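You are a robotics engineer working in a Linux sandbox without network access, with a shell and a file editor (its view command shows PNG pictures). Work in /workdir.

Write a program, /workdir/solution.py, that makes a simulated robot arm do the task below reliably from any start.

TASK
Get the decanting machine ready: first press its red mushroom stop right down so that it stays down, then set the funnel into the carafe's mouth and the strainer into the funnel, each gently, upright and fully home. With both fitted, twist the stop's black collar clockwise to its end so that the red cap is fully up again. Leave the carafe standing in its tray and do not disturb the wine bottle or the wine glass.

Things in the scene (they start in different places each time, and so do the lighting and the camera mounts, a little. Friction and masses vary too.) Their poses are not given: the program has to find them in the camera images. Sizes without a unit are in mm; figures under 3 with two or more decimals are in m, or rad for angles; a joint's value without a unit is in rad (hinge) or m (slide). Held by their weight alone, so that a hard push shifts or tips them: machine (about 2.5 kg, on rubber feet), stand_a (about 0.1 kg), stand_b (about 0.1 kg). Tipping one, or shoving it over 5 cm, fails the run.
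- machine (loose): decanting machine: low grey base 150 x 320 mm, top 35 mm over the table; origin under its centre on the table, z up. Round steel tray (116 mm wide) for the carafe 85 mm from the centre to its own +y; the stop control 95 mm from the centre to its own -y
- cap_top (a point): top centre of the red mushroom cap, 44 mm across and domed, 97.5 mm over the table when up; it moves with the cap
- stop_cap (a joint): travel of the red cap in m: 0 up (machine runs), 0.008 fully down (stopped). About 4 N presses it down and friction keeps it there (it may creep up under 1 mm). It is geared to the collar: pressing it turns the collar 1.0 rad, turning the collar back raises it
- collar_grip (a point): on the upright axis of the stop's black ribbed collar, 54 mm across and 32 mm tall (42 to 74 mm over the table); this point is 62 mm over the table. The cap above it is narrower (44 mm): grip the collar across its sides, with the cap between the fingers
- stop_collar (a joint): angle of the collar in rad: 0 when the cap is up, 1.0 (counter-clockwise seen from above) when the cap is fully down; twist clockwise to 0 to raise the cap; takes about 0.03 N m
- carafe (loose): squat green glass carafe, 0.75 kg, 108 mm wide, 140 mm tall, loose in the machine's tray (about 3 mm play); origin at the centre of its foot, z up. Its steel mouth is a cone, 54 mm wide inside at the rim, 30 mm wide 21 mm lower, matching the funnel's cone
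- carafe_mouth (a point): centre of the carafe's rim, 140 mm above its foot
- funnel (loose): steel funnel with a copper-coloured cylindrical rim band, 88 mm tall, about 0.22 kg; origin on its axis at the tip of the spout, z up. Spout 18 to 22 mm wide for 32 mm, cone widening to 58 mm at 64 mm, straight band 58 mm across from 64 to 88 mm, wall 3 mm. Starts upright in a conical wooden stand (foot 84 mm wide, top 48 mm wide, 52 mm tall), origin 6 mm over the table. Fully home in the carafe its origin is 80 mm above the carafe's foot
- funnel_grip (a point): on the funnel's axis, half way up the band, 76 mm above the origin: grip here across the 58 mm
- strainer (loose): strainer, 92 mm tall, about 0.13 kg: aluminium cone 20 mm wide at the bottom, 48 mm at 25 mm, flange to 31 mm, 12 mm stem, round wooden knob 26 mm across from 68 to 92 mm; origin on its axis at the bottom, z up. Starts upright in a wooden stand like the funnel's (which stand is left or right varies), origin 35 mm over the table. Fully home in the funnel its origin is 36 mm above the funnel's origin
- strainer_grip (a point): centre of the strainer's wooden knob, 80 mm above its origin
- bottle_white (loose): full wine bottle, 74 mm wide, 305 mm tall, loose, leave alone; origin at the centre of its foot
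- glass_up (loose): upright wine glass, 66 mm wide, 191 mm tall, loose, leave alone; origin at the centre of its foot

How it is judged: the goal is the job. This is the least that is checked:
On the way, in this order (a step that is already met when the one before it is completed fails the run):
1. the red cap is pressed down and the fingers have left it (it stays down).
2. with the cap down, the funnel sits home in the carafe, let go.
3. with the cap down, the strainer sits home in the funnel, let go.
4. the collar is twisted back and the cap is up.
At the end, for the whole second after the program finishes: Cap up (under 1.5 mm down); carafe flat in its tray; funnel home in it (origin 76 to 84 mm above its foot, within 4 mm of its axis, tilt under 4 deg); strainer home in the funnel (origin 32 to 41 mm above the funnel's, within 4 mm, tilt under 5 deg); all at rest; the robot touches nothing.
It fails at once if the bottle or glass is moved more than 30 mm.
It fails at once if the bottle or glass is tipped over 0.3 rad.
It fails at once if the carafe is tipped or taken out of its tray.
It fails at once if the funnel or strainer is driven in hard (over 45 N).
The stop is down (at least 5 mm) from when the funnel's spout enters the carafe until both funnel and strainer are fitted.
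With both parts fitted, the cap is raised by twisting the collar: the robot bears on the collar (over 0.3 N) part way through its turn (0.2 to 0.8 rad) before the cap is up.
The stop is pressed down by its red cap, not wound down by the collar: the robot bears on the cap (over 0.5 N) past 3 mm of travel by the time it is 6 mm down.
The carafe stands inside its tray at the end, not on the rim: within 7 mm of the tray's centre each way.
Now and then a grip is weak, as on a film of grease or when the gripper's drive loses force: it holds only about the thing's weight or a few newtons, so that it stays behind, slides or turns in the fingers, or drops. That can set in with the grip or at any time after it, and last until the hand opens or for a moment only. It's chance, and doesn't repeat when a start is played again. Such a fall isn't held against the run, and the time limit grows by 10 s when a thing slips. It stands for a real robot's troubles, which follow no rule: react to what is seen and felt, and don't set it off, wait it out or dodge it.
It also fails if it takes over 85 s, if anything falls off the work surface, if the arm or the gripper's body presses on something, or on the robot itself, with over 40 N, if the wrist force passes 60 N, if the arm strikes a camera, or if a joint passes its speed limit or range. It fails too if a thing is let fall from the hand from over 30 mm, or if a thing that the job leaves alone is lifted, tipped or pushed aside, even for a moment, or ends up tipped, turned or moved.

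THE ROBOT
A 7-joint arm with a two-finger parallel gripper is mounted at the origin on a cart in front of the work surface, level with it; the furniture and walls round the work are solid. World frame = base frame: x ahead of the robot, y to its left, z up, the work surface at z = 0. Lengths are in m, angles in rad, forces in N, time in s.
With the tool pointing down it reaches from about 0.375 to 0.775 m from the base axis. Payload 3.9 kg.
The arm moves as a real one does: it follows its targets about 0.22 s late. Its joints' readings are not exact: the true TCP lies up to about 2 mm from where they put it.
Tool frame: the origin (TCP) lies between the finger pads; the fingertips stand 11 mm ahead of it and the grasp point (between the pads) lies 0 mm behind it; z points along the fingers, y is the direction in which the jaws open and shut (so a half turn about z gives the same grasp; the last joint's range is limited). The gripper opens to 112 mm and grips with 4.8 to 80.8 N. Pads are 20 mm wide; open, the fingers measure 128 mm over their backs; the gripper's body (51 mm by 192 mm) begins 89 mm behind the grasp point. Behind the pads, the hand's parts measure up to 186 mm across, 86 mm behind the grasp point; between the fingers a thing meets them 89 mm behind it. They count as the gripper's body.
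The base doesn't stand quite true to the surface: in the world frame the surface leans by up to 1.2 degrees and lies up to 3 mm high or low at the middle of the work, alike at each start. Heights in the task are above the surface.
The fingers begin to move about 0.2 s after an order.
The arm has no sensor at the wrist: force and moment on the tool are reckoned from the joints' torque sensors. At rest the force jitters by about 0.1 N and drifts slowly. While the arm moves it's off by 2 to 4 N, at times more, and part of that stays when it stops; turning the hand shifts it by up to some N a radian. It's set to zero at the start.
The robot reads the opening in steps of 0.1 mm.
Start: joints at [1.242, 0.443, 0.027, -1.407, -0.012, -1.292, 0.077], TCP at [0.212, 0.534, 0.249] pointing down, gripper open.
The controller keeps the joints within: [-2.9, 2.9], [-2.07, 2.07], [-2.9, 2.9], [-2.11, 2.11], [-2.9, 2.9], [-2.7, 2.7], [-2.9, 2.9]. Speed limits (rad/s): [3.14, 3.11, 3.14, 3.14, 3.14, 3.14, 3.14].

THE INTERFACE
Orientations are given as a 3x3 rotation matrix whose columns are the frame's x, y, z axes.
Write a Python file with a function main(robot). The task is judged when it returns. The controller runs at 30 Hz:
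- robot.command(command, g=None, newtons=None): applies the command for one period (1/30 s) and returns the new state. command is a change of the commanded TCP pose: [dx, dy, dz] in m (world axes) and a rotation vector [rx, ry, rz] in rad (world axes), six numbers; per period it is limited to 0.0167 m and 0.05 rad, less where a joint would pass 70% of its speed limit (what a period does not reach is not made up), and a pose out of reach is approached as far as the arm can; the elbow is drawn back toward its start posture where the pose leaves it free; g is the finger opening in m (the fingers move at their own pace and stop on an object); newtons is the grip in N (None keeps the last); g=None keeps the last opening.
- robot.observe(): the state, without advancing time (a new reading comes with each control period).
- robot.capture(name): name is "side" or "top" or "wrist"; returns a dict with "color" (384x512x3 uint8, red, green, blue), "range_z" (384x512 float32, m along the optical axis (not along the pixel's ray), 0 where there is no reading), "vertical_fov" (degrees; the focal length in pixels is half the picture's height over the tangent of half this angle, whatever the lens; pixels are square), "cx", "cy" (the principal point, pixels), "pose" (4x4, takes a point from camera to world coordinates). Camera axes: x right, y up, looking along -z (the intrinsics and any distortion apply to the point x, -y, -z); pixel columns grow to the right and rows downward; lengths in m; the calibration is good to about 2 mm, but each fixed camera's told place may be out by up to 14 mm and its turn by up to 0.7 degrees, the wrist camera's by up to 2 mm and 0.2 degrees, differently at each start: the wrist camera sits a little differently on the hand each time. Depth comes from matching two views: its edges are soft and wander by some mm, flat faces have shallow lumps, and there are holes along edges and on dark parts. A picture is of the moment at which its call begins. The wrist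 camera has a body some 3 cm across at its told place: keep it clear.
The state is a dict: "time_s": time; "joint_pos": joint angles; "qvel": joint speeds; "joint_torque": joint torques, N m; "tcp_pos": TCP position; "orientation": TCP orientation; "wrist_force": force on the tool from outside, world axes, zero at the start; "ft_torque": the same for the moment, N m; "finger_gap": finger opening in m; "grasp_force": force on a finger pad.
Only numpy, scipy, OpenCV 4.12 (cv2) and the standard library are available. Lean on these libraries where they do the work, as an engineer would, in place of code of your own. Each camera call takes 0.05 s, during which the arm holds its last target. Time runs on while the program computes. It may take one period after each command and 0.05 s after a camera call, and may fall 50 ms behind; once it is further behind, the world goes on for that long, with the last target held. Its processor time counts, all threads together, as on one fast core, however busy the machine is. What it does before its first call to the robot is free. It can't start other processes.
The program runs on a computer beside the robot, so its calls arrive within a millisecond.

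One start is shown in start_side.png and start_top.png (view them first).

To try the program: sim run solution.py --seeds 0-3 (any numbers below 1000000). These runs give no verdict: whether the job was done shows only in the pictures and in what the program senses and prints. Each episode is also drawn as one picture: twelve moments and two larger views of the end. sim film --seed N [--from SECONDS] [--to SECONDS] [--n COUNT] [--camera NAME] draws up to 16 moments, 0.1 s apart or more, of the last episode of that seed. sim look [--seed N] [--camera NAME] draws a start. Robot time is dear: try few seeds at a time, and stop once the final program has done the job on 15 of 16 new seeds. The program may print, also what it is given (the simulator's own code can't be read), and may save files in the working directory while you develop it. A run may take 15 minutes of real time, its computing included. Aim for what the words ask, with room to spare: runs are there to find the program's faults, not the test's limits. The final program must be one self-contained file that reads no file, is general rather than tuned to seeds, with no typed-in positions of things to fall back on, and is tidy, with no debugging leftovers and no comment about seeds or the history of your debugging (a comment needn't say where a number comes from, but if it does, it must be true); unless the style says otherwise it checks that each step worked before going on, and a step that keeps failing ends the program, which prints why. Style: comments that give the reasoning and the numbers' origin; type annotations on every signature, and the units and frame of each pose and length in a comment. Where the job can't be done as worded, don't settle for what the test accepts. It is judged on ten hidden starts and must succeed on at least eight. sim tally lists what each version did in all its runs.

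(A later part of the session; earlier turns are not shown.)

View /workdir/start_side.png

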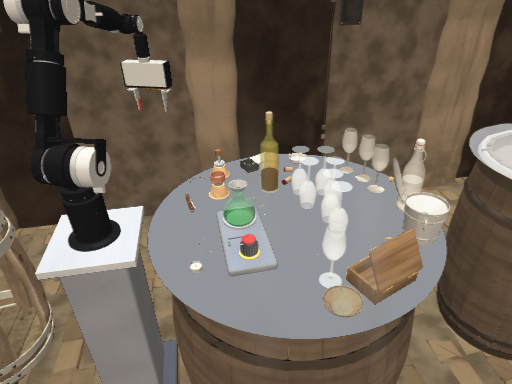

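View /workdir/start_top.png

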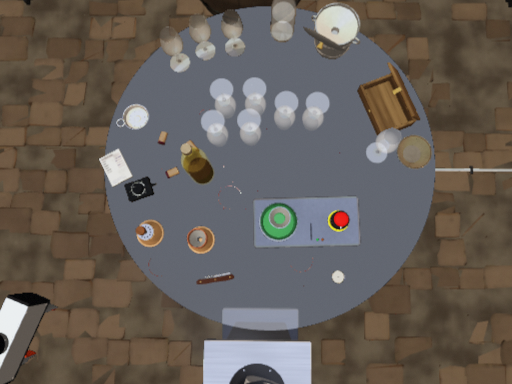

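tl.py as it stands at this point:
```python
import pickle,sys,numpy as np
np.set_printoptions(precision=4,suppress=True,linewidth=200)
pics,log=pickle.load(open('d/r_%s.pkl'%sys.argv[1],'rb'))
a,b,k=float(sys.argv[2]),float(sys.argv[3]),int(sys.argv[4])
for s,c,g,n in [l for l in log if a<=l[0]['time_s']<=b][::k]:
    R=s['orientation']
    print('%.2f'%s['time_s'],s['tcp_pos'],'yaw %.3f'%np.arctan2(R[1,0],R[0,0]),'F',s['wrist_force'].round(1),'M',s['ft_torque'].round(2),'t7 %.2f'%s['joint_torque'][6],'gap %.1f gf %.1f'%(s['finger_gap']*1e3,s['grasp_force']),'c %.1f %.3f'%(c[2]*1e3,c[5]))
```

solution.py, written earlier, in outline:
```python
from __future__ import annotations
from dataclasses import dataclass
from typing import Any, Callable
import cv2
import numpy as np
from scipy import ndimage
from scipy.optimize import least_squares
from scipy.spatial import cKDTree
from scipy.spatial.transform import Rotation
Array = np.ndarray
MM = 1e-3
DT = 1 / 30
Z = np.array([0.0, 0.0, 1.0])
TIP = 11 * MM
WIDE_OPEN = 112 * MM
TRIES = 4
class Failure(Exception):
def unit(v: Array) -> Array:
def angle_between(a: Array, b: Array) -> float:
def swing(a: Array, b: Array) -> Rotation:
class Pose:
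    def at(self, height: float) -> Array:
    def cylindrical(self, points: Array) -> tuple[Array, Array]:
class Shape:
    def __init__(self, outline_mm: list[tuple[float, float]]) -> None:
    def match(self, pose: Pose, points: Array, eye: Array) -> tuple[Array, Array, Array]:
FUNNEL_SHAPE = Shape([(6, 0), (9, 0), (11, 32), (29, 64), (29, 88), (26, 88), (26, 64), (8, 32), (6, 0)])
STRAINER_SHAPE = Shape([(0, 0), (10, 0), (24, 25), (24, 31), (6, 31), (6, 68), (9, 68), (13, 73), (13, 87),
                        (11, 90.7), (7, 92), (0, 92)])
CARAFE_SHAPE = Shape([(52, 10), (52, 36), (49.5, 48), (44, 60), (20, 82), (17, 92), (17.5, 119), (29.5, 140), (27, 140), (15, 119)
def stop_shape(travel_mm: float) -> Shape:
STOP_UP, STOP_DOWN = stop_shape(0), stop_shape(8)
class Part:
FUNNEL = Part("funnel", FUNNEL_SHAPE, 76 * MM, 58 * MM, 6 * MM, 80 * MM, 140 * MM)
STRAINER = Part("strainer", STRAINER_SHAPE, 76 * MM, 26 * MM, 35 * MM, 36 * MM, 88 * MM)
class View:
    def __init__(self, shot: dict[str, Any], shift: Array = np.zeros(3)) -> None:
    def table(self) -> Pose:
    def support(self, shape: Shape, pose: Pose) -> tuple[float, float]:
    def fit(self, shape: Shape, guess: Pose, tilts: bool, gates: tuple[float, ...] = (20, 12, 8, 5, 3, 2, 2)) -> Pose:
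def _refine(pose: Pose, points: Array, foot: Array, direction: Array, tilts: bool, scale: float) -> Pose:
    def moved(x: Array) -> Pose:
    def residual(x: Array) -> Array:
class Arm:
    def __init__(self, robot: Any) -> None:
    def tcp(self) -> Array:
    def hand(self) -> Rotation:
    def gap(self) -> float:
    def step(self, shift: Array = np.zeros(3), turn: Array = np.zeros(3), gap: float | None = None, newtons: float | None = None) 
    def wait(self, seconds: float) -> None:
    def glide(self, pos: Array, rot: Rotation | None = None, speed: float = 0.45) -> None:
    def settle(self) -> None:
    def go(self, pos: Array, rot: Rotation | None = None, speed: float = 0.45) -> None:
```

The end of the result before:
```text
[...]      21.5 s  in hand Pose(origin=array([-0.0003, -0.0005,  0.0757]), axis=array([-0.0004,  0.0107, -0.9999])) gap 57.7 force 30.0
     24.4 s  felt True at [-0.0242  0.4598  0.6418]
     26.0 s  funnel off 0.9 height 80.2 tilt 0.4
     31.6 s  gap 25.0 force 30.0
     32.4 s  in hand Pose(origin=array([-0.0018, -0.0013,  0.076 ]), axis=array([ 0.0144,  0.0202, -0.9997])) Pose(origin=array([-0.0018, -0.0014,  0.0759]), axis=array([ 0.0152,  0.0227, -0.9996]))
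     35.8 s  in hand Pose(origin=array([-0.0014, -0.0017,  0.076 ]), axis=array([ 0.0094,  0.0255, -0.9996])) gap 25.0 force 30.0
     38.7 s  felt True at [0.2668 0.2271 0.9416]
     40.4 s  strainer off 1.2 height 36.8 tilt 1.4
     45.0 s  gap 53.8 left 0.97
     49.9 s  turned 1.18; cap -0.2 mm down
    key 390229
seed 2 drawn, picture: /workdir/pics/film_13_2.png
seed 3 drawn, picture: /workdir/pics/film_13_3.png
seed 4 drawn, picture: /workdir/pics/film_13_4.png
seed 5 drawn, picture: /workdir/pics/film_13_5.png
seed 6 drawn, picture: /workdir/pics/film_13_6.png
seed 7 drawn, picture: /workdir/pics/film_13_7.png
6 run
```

```bash
cd /workdir; cat > a4.py <<'E'
import pickle,glob
from solution import *
np.set_printoptions(precision=4,suppress=True,linewidth=200)
tiles=[]
for key in (384889,399194,395032,371006,375365,390229):
    pics,log=pickle.load(open(f'd/r_{key}.pkl','rb'))
    gf=np.array([l[0]['grasp_force'] for l in log]);t=np.array([l[0]['time_s'] for l in log])
    lab,n=ndimage.label(gf>0.3)
    print(key,[(round(t[lab==i][0],1),round(t[lab==i][-1],1),round(gf[lab==i][2:-2].min(),1)) for i in range(1,n+1) if (lab==i).sum()>5])
    P=[p for p in pics if p[0]=='wrist']
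    a=[p for p in P if 25<p[2]['time_s']<28.5][0]; b=[p for p in P if 40<p[2]['time_s']<41][0]
    for p in (a,b):
        v=View(p[1]);s=p[2];tb=v.table();T=(v.cloud-s['tcp_pos'])@s['orientation']; v.valid&=T[...,2]>.02
        g=s['tcp_pos']-tb.axis*((s['tcp_pos']-tb.origin)@tb.axis)
        c=v.fit(CARAFE_SHAPE,Pose(g+.039*tb.axis,tb.axis),False,(5,3,2,2))
        f=v.fit(FUNNEL_SHAPE,Pose(g+.119*tb.axis,tb.axis),True,(4,3,2,2,2))
        o=f'  car {c.origin} fun {f.origin} {f.axis-tb.axis} {np.round(v.support(FUNNEL_SHAPE,f),2)}'
        if p is b:
            q=v.fit(STRAINER_SHAPE,Pose(g+.155*tb.axis,tb.axis),True,(4,3,2,2,2)); o+=f' str {q.origin} {q.axis-tb.axis}'
        print(o)
        if key in(395032,384889): tiles.append(cv2.resize(p[1]['color'][130:330,190:390,::-1],None,fx=2,fy=2))
cv2.imwrite('m.png',np.hstack(tiles))
E
python3 a4.py; sim film --seed 4 --from 37.5 --to 40 --n 12 --camera wrist
```

View /workdir/m.png

```text
384889 [(np.float64(8.4), np.float64(9.6), np.float64(1.7)), (np.float64(18.5), np.float64(26.2), np.float64(30.0)), (np.float64(32.1), np.float64(39.0), np.float64(30.0)), (np.float64(44.6), np.float64(47.2), np.float64(8.0))]
  car [ 0.533  -0.0797  0.037 ] fun [ 0.5309 -0.0787  0.1177] [ 0.0118 -0.0241 -0.0004] [0.77 0.03]
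  car [ 0.5325 -0.0801  0.037 ] fun [ 0.5318 -0.0797  0.1162] [-0.0101 -0.0157 -0.0002] [0.04 0.02] str [ 0.5329 -0.0797  0.1541] [-0.0077 -0.0053 -0.    ]
399194 [(np.float64(8.6), np.float64(9.8), np.float64(1.7)), (np.float64(18.8), np.float64(26.6), np.float64(30.0)), (np.float64(32.3), np.float64(39.2), np.float64(30.0)), (np.float64(45.2), np.float64(47.8), np.float64(8.0))]
  car [ 0.5034 -0.0812  0.0386] fun [ 0.5015 -0.0814  0.1191] [ 0.0075 -0.0124 -0.0002] [0.81 0.03]
  car [ 0.5028 -0.0819  0.0385] fun [ 0.5012 -0.0816  0.1174] [ 0.0044 -0.0076 -0.0001] [0.04 0.01] str [ 0.503  -0.0824  0.1555] [-0.0083  0.0068  0.    ]
395032 [(np.float64(8.0), np.float64(9.4), np.float64(1.7)), (np.float64(17.3), np.float64(24.1), np.float64(30.0)), (np.float64(31.3), np.float64(39.0), np.float64(30.0)), (np.float64(44.5), np.float64(47.2), np.float64(8.0))]
  car [ 0.5758 -0.0643  0.0369] fun [ 0.576  -0.0646  0.1172] [-0.0132 -0.0039 -0.0001] [0.8  0.04]
  car [ 0.5753 -0.0647  0.0365] fun [ 0.5739 -0.0655  0.1158] [ 0.004   0.0049 -0.    ] [0.04 0.02] str [ 0.5772 -0.0649  0.1535] [-0.0208  0.0009 -0.0001]
371006 [(np.float64(8.2), np.float64(9.4), np.float64(1.7)), (np.float64(18.5), np.float64(26.2), np.float64(30.0)), (np.float64(32.2), np.float64(39.1), np.float64(30.0)), (np.float64(44.6), np.float64(47.2), np.float64(8.0))]
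  car [ 0.5601 -0.0436  0.0375] fun [ 0.5597 -0.0434  0.1178] [-0.0055  0.      0.    ] [0.8  0.02]
  car [ 0.5597 -0.0436  0.0378] fun [ 0.5586 -0.0423  0.1246] [-0.0049 -0.0209 -0.0003] [0.07 0.1 ] str [ 0.5606 -0.0441  0.1543] [ 0.0023 -0.0002 -0.    ]
375365 [(np.float64(8.3), np.float64(9.6), np.float64(1.7)), (np.float64(18.5), np.float64(26.6), np.float64(30.0)), (np.float64(32.3), np.float64(38.8), np.float64(30.0)), (np.float64(44.3), np.float64(46.9), np.float64(8.0))]
  car [ 0.5388 -0.0751  0.0373] fun [ 0.5371 -0.0756  0.1172] [ 0.0026  0.0048 -0.    ] [0.83 0.02]
  car [ 0.5379 -0.0751  0.037 ] fun [ 0.5375 -0.0744  0.1161] [-0.0058 -0.0162 -0.0002] [0.05 0.02] str [ 0.5376 -0.0753  0.1541] [ 0.0085 -0.0064 -0.0001]
390229 [(np.float64(8.2), np.float64(9.4), np.float64(1.7)), (np.float64(17.7), np.float64(24.6), np.float64(30.0)), (np.float64(31.5), np.float64(38.9), np.float64(30.0)), (np.float64(44.8), np.float64(47.4), np.float64(8.0))]
  car [ 0.5499 -0.0359  0.0369] fun [ 0.5486 -0.0365  0.1173] [ 0.0052 -0.0054 -0.0001] [0.79 0.03]
  car [ 0.5495 -0.0363  0.0369] fun [ 0.5486 -0.0365  0.1163] [-0.0056 -0.0113 -0.0001] [0.04 0.02] str [ 0.5502 -0.0364  0.1541] [-0.0104 -0.0208 -0.0003]
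picture: /workdir/pics/part_0_4.png
```

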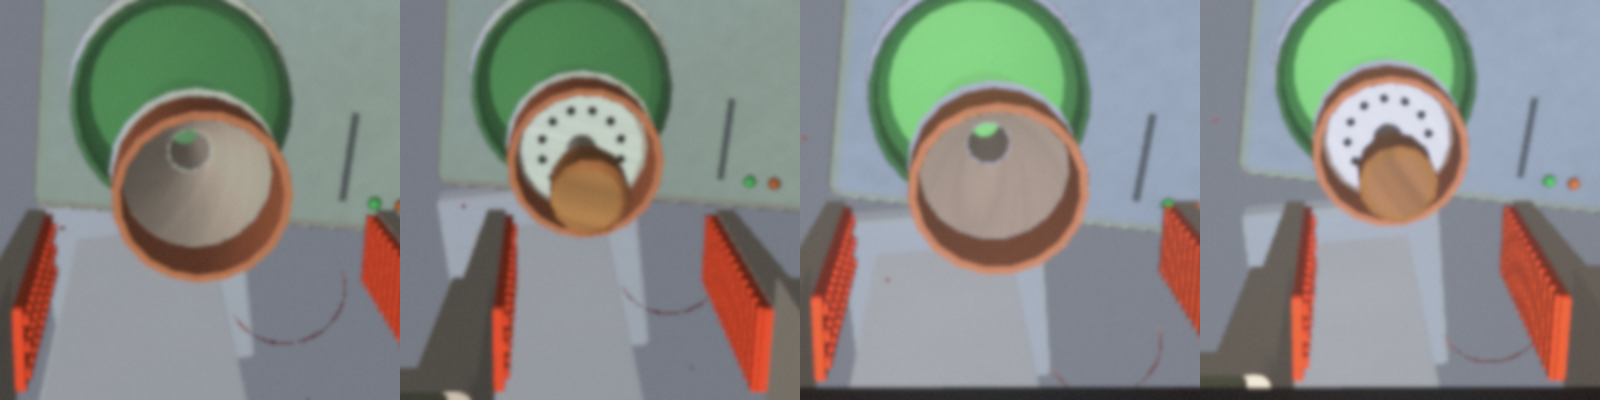

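```bash
cd /workdir; python3 tl.py 395032 44.5 47.4 2 | cut -c1-150;  python3 tl.py 375365 45.4 47.0 2| cut -c1-150; cat > a5.py <<'E'
import pickle,glob
from solution import *
np.set_printoptions(precision=1,suppress=True,linewidth=200)
def V(p,edge):
    v=View(p[1]);s=p[2];tb=v.table();x,y,z=np.moveaxis((v.cloud-s['tcp_pos'])@s['orientation'],-1,0)
    v.valid&=~((np.abs(np.abs(y)-s['finger_gap']/2-.009)<.01)&(np.abs(x)<.018)&(z<.014))&(z>-.06)
    if edge:
        d=v.depth; k=np.ones((3,3),np.uint8); v.valid&=(cv2.dilate(d,k)+cv2.dilate(np.where(d>0,-d,-9).astype(np.float32),k))<edge
    return v,tb,s
for edge in (0,.012,.007):
  E=[];TF=[];TS=[]
  for key in (384889,399194,395032,371006,375365,390229,401664,391522):
    pics,log=pickle.load(open(f'd/r_{key}.pkl','rb'))
    P=[p for p in pics if p[0]=='wrist']
    c0=[p for p in P if 12<p[2]['time_s']<14][0]
    v,tb,s=V(c0,edge);g=s['tcp_pos']-tb.axis*((s['tcp_pos']-tb.origin)@tb.axis)
    c=v.fit(CARAFE_SHAPE,Pose(g+.039*tb.axis,tb.axis),False);c=v.fit(CARAFE_SHAPE,c,False)
    e=[]
    for p in P:
        s=p[2]
        if s['grasp_force']>20:
            v,tb,s=V(p,edge);R=s['orientation'];sh=FUNNEL_SHAPE if s['finger_gap']>.04 else STRAINER_SHAPE
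            q=v.fit(sh,Pose(s['tcp_pos']+R[:,2]*.076,-R[:,2]),True)
            (TF if sh is FUNNEL_SHAPE else TS).append(np.r_[np.degrees(q.axis@R)[:2],(q.at(.03)-s['tcp_pos'])@R*1e3])
            if s['tcp_pos'][2]>.2:
                d=v.fit(CARAFE_SHAPE,c,False,(5,3,2,2));e+=list((d.origin-c.origin)*1e3)+[v.support(CARAFE_SHAPE,d)[0]]
    E.append(e)
  print(edge);print(np.array(E));print('fun',np.mean(TF,0),np.std(TF,0),'str',np.mean(TS,0),np.std(TS,0))
E
python3 a5.py
```

```text
44.52 [ 0.5354 -0.2391  0.0588] yaw 0.129 F [2.5 3.6 0. ] M [ 0.55 -0.34 -0.1 ] t7 0.40 gap 53.8 gf 8.0 c 0.0 0.000
44.58 [ 0.5354 -0.2391  0.0588] yaw 0.129 F [1.7 2.8 0.4] M [ 0.27 -0.21 -0.13] t7 0.41 gap 53.8 gf 8.0 c 0.0 0.000
44.65 [ 0.5354 -0.2391  0.0588] yaw 0.129 F [1.8 2.8 0.6] M [ 0.33 -0.25 -0.11] t7 0.42 gap 53.8 gf 8.0 c 0.0 -0.023
44.72 [ 0.5354 -0.2391  0.0588] yaw 0.127 F [1.6 2.9 0.6] M [ 0.34 -0.2  -0.08] t7 0.47 gap 53.8 gf 8.0 c 0.0 -0.023
44.78 [ 0.5353 -0.2392  0.0588] yaw 0.115 F [4.9 7.4 4. ] M [ 1.45 -0.87 -0.06] t7 0.53 gap 53.8 gf 8.0 c 0.0 -0.023
44.85 [ 0.5353 -0.2392  0.0587] yaw 0.091 F [ 6.5  6.2 10.1] M [ 1.17 -1.3  -0.08] t7 0.53 gap 53.8 gf 8.0 c 0.0 -0.023
44.92 [ 0.5353 -0.2391  0.0587] yaw 0.057 F [6.4 7.  8.1] M [ 1.27 -1.33 -0.18] t7 0.45 gap 53.8 gf 8.0 c 0.0 -0.023
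44.98 [ 0.5353 -0.2391  0.0587] yaw 0.018 F [6.1 7.8 8.9] M [ 1.47 -1.26 -0.17] t7 0.46 gap 53.8 gf 8.0 c 0.0 -0.023
45.05 [ 0.5353 -0.2391  0.0587] yaw -0.025 F [ 4.7  8.7 11. ] M [ 1.66 -0.95 -0.18] t7 0.45 gap 53.8 gf 8.0 c 0.0 -0.023
45.12 [ 0.5353 -0.2391  0.0586] yaw -0.070 F [ 4.1  9.1 10.7] M [ 1.76 -0.81 -0.17] t7 0.46 gap 53.8 gf 8.0 c 0.0 -0.023
45.18 [ 0.5353 -0.2391  0.0585] yaw -0.115 F [ 2.4  8.8 11.1] M [ 1.76 -0.51 -0.15] t7 0.48 gap 53.8 gf 8.0 c 0.0 -0.023
45.25 [ 0.5353 -0.239   0.0584] yaw -0.161 F [ 1.1  7.8 11.3] M [ 1.61 -0.31 -0.15] t7 0.48 gap 53.8 gf 8.0 c 0.0 -0.023
45.32 [ 0.5353 -0.239   0.0584] yaw -0.207 F [ 2.8  8.  11.7] M [ 1.67 -0.56 -0.11] t7 0.51 gap 53.8 gf 8.0 c 0.0 -0.023
45.38 [ 0.5353 -0.239   0.0584] yaw -0.254 F [ 2.8  8.  12.4] M [ 1.63 -0.51 -0.12] t7 0.51 gap 53.8 gf 8.0 c 0.0 -0.023
45.45 [ 0.5353 -0.2389  0.0584] yaw -0.300 F [ 3.1  8.9 13.6] M [ 1.74 -0.5  -0.15] t7 0.47 gap 53.8 gf 8.0 c 0.0 -0.023
45.52 [ 0.5353 -0.2389  0.0584] yaw -0.347 F [ 3.5  9.  13.7] M [ 1.78 -0.57 -0.16] t7 0.47 gap 53.8 gf 8.0 c 0.0 -0.023
45.58 [ 0.5354 -0.2389  0.0584] yaw -0.394 F [ 3.5 10.3 13. ] M [ 1.98 -0.61 -0.24] t7 0.39 gap 53.8 gf 8.0 c 0.0 -0.023
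45.65 [ 0.5354 -0.2388  0.0584] yaw -0.440 F [ 4.1 10.8 13.6] M [ 2.06 -0.68 -0.28] t7 0.36 gap 53.8 gf 8.0 c 0.0 -0.023
45.72 [ 0.5354 -0.2388  0.0584] yaw -0.487 F [ 4.1 10.6 13.3] M [ 2.05 -0.73 -0.26] t7 0.37 gap 53.8 gf 8.0 c 0.0 -0.023
45.78 [ 0.5354 -0.2388  0.0584] yaw -0.534 F [ 3.3 11.  13.6] M [ 2.12 -0.58 -0.3 ] t7 0.34 gap 53.8 gf 8.0 c 0.0 -0.023
45.85 [ 0.5354 -0.2387  0.0584] yaw -0.580 F [ 3.3  9.6 13.3] M [ 1.95 -0.6  -0.22] t7 0.41 gap 53.8 gf 8.0 c 0.0 -0.023
45.92 [ 0.5354 -0.2387  0.0584] yaw -0.627 F [ 3.8 10.1 13.8] M [ 1.99 -0.64 -0.26] t7 0.39 gap 53.8 gf 8.0 c 0.0 -0.023
45.98 [ 0.5355 -0.2387  0.0584] yaw -0.674 F [ 3.5 10.5 12.7] M [ 2.02 -0.66 -0.26] t7 0.37 gap 53.8 gf 8.0 c 0.0 -0.023
46.05 [ 0.5355 -0.2387  0.0584] yaw -0.720 F [ 2.9 10.6 11.8] M [ 2.06 -0.67 -0.29] t7 0.35 gap 53.8 gf 8.0 c 0.0 -0.010
46.12 [ 0.5355 -0.2387  0.0584] yaw -0.763 F [ 3.4 10.8 10.1] M [ 2.1  -0.79 -0.29] t7 0.31 gap 53.8 gf 8.0 c 0.0 -0.010
46.18 [ 0.5355 -0.2386  0.0584] yaw -0.798 F [ 3.3 10.8 11.3] M [ 2.09 -0.75 -0.27] t7 0.31 gap 53.8 gf 8.0 c 0.0 -0.010
46.25 [ 0.5356 -0.2386  0.0584] yaw -0.827 F [ 3.1 11.4 11.1] M [ 2.19 -0.73 -0.33] t7 0.25 gap 53.8 gf 8.0 c 0.0 -0.010
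46.32 [ 0.5356 -0.2386  0.0584] yaw -0.853 F [ 3.9 10.9 12.1] M [ 2.11 -0.77 -0.3 ] t7 0.27 gap 53.8 gf 8.0 c 0.0 -0.010
46.38 [ 0.5356 -0.2386  0.0584] yaw -0.875 F [ 3.8 10.4 11. ] M [ 1.96 -0.74 -0.19] t7 0.37 gap 53.8 gf 8.0 c 0.0 -0.010
46.45 [ 0.5355 -0.2385  0.0581] yaw -0.896 F [4.4 9.4 7.2] M [ 1.81 -0.97 -0.01] t7 0.54 gap 53.8 gf 8.0 c 0.0 -0.010
46.52 [ 0.5354 -0.2384  0.0579] yaw -0.917 F [ 4.4 10.2  6.4] M [ 1.88 -0.96 -0.05] t7 0.53 gap 53.8 gf 8.0 c 0.0 -0.010
46.58 [ 0.5353 -0.2382  0.0577] yaw -0.938 F [ 4.7 10.1  5.4] M [ 1.88 -1.02 -0.03] t7 0.55 gap 53.8 gf 8.0 c 0.0 -0.010
46.65 [ 0.5353 -0.2381  0.0576] yaw -0.958 F [ 5.2 10.6  4.8] M [ 2.   -1.05 -0.04] t7 0.53 gap 53.8 gf 8.0 c 0.0 -0.010
46.72 [ 0.5352 -0.238   0.0574] yaw -0.978 F [ 5.8 11.   5.3] M [ 2.06 -1.09 -0.04] t7 0.52 gap 53.8 gf 8.0 c 0.0 -0.010
46.78 [ 0.5352 -0.2379  0.0573] yaw -0.998 F [ 6.1 11.8  4.1] M [ 2.23 -1.12 -0.12] t7 0.46 gap 53.8 gf 8.0 c 0.0 -0.010
46.85 [ 0.5352 -0.2378  0.0572] yaw -1.018 F [ 6.5 11.5  4.4] M [ 2.14 -1.15 -0.08] t7 0.50 gap 53.8 gf 8.0 c 0.0 -0.010
46.92 [ 0.5352 -0.2378  0.0571] yaw -1.038 F [ 6.1 12.3  4. ] M [ 2.33 -1.11 -0.11] t7 0.47 gap 53.8 gf 8.0 c 0.0 -0.010
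46.98 [ 0.5352 -0.2377  0.057 ] yaw -1.057 F [ 7.  10.6  3.6] M [ 2.05 -1.24 -0.06] t7 0.46 gap 53.8 gf 8.0 c 0.0 0.000
47.05 [ 0.5352 -0.2376  0.057 ] yaw -1.065 F [ 6.9 10.5  2.1] M [ 1.98 -1.25 -0.06] t7 0.47 gap 53.8 gf 8.0 c 0.0 0.000
47.12 [ 0.5352 -0.2376  0.057 ] yaw -1.066 F [4.7 8.1 4.3] M [ 1.47 -0.82 -0.08] t7 0.46 gap 53.8 gf 8.0 c 0.0 0.000
47.18 [ 0.5351 -0.238   0.0567] yaw -1.063 F [3.  4.7 0. ] M [ 0.72 -0.47 -0.32] t7 0.17 gap 55.2 gf 0.0 c 0.0 0.000
47.25 [ 0.5352 -0.2387  0.0564] yaw -1.060 F [ 3.7  4.1 -0.1] M [ 0.63 -0.55 -0.33] t7 0.20 gap 61.6 gf 0.0 c 0.0 0.000
47.32 [ 0.535  -0.2389  0.0557] yaw -1.058 F [3.7 4.1 0.3] M [ 0.63 -0.54 -0.29] t7 0.21 gap 69.4 gf 0.0 c 0.0 0.000
47.38 [ 0.5345 -0.2389  0.0553] yaw -1.058 F [3.1 4.2 0.2] M [ 0.66 -0.44 -0.3 ] t7 0.22 gap 76.7 gf 0.0 c 0.0 0.000
45.42 [ 0.5249 -0.2525  0.0588] yaw -0.447 F [ 3.1  2.7 14.2] M [ 0.92 -0.41  0.82] t7 1.46 gap 53.8 gf 8.0 c 0.0 -0.023
45.48 [ 0.5249 -0.2525  0.0588] yaw -0.493 F [ 2.6  2.1 14.8] M [ 0.81 -0.25  0.93] t7 1.55 gap 53.8 gf 8.0 c 0.0 -0.023
45.55 [ 0.5249 -0.2524  0.0588] yaw -0.540 F [ 2.4  2.1 14.1] M [ 0.79 -0.25  0.92] t7 1.55 gap 53.8 gf 8.0 c 0.0 -0.023
45.62 [ 0.5249 -0.2524  0.0587] yaw -0.587 F [ 2.8  2.2 14.4] M [ 0.85 -0.33  0.92] t7 1.56 gap 53.8 gf 8.0 c 0.0 -0.023
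45.68 [ 0.525  -0.2524  0.0588] yaw -0.633 F [ 2.6  2.5 14.3] M [ 0.94 -0.34  0.87] t7 1.51 gap 53.8 gf 8.0 c 0.0 -0.023
45.75 [ 0.525  -0.2524  0.0587] yaw -0.680 F [ 2.5  2.  12.5] M [ 0.86 -0.48  0.94] t7 1.57 gap 53.8 gf 8.0 c 0.0 -0.010
45.82 [ 0.525  -0.2524  0.0587] yaw -0.722 F [ 2.1  1.2 12.4] M [ 0.78 -0.44  1.08] t7 1.68 gap 53.8 gf 8.0 c 0.0 -0.010
45.88 [ 0.525  -0.2524  0.0586] yaw -0.758 F [ 2.4  1.1 13.1] M [ 0.77 -0.46  1.12] t7 1.70 gap 53.8 gf 8.0 c 0.0 -0.010
45.95 [ 0.5251 -0.2524  0.0586] yaw -0.787 F [ 2.3  1.6 11.9] M [ 0.85 -0.68  1.  ] t7 1.59 gap 53.8 gf 8.0 c 0.0 -0.010
46.02 [ 0.5251 -0.2523  0.0586] yaw -0.812 F [ 2.3  1.1 12.7] M [ 0.77 -0.5   1.1 ] t7 1.69 gap 53.8 gf 8.0 c 0.0 -0.010
46.08 [ 0.5251 -0.2523  0.0586] yaw -0.835 F [ 1.7  1.7 12.4] M [ 0.84 -0.42  1.  ] t7 1.56 gap 53.8 gf 8.0 c 0.0 -0.010
46.15 [ 0.5251 -0.2523  0.0586] yaw -0.857 F [ 0.9  1.9 13. ] M [ 0.86 -0.18  0.95] t7 1.53 gap 53.8 gf 8.0 c 0.0 -0.010
46.22 [ 0.5251 -0.2523  0.0587] yaw -0.878 F [ 0.7  1.7 12.6] M [ 0.85 -0.25  0.99] t7 1.56 gap 53.8 gf 8.0 c 0.0 -0.010
46.28 [ 0.5251 -0.2523  0.0587] yaw -0.899 F [ 0.8  1.8 12.6] M [ 0.88 -0.27  0.98] t7 1.54 gap 53.8 gf 8.0 c 0.0 -0.010
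46.35 [ 0.5251 -0.2523  0.0586] yaw -0.918 F [1.8 0.6 8.4] M [ 0.53 -0.48  1.32] t7 1.90 gap 53.8 gf 8.0 c 0.0 -0.010
46.42 [ 0.525  -0.2522  0.0583] yaw -0.938 F [2.2 0.8 7.9] M [ 0.56 -0.6   1.33] t7 1.92 gap 53.8 gf 8.0 c 0.0 -0.010
46.48 [ 0.525  -0.2521  0.0581] yaw -0.958 F [2.6 0.1 6.8] M [ 0.57 -0.65  1.33] t7 1.91 gap 53.8 gf 8.0 c 0.0 -0.010
46.55 [ 0.5249 -0.252   0.0579] yaw -0.978 F [ 2.5 -0.6  5.5] M [ 0.42 -0.59  1.39] t7 1.97 gap 53.8 gf 8.0 c 0.0 -0.010
46.62 [ 0.5248 -0.2518  0.0578] yaw -0.998 F [1.9 0.5 5.5] M [ 0.63 -0.51  1.39] t7 1.98 gap 53.8 gf 8.0 c 0.0 -0.010
46.68 [ 0.5248 -0.2517  0.0577] yaw -1.018 F [1.6 0.5 4.8] M [ 0.66 -0.53  1.51] t7 2.09 gap 53.8 gf 8.0 c 0.0 0.068
46.75 [ 0.5248 -0.2516  0.0576] yaw -1.033 F [1.2 1.2 3.7] M [ 0.74 -0.52  1.5 ] t7 2.02 gap 53.8 gf 8.0 c 0.0 0.000
46.82 [ 0.5248 -0.2516  0.0576] yaw -1.035 F [ 0.9 -0.7  3.3] M [ 0.32 -0.39  1.51] t7 2.05 gap 53.8 gf 8.0 c 0.0 0.000
46.88 [ 0.5248 -0.2517  0.0575] yaw -1.034 F [-1.9 -1.4  9.8] M [0.19 0.24 1.37] t7 1.88 gap 53.8 gf 8.0 c 0.0 0.000
46.95 [ 0.5246 -0.2526  0.0572] yaw -1.031 F [-1.  -7.2  0.2] M [-1.04  0.1   1.25] t7 1.78 gap 58.1 gf 0.0 c 0.0 0.000
0
[[ 0.1 -0.2  0.3  0.5  0.4 -0.4  0.   0.4]
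 [ 0.3  0.1  0.3  0.5  0.6  0.1  0.1  0.4]
 [-0.1 -0.1  0.6  0.5  0.1 -0.3  0.2  0.4]
 [ 0.3 -0.4  0.5  0.5  0.6 -0.5  0.2  0.4]
 [ 0.2  0.   0.2  0.5  0.6 -0.1 -0.4  0.4]
 [ 0.4  0.2 -0.1  0.5  0.8 -0.2 -0.7  0.4]
 [ 0.3 -0.2  0.3  0.5  0.2 -0.4  0.2  0.4]
 [ 0.3  0.  -0.1  0.5  0.2 -0.3 -0.   0.4]]
fun [-0.   0.3  0.7  0.5 46.6] [0.2 0.3 1.5 0.7 0.6] str [ 0.6  0.2  0.5  0.5 46.3] [0.3 0.5 1.2 0.7 0.3]
0.012
[[-0.1 -0.1  0.2  0.5 -0.  -0.6  0.2  0.4]
 [ 0.2  0.   0.4  0.5  0.2  0.3  0.4  0.4]
 [-0.1 -0.1  0.6  0.5 -0.2 -0.3  0.5  0.4]
 [ 0.3 -0.3  0.4  0.5  0.4 -0.5  0.3  0.4]
 [-0.   0.   0.2  0.5  0.3 -0.1 -0.2  0.4]
 [ 0.3  0.2 -0.1  0.5  0.5 -0.2 -0.5  0.4]
 [ 0.3 -0.   0.2  0.5  0.1 -0.2  0.2  0.4]
 [ 0.1  0.  -0.2  0.5 -0.2 -0.4  0.2  0.4]]
fun [ 0.   0.3  0.7  0.4 46.6] [0.2 0.3 1.5 0.6 0.6] str [ 0.5  0.2  0.5  0.5 46.3] [0.3 0.4 1.2 0.7 0.3]
0.007
[[-0.  -0.1  0.1  0.5 -0.1 -0.4  0.3  0.4]
 [ 0.2  0.   0.4  0.5  0.1  0.2  0.4  0.4]
 [-0.1 -0.   0.6  0.5 -0.3 -0.3  0.6  0.4]
 [ 0.3 -0.3  0.5  0.5  0.3 -0.5  0.3  0.4]
 [ 0.  -0.1  0.1  0.5  0.1 -0.2 -0.2  0.4]
 [ 0.3  0.2 -0.2  0.5  0.6 -0.1 -0.7  0.4]
 [ 0.4 -0.1  0.2  0.5  0.1 -0.3  0.3  0.4]
 [ 0.1  0.  -0.1  0.5 -0.2 -0.4  0.3  0.4]]
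fun [ 0.   0.3  0.7  0.4 46.5] [0.2 0.3 1.5 0.6 0.6] str [ 0.4  0.2  0.7  0.5 46.3] [0.3 0.5 1.2 0.8 0.3]
```

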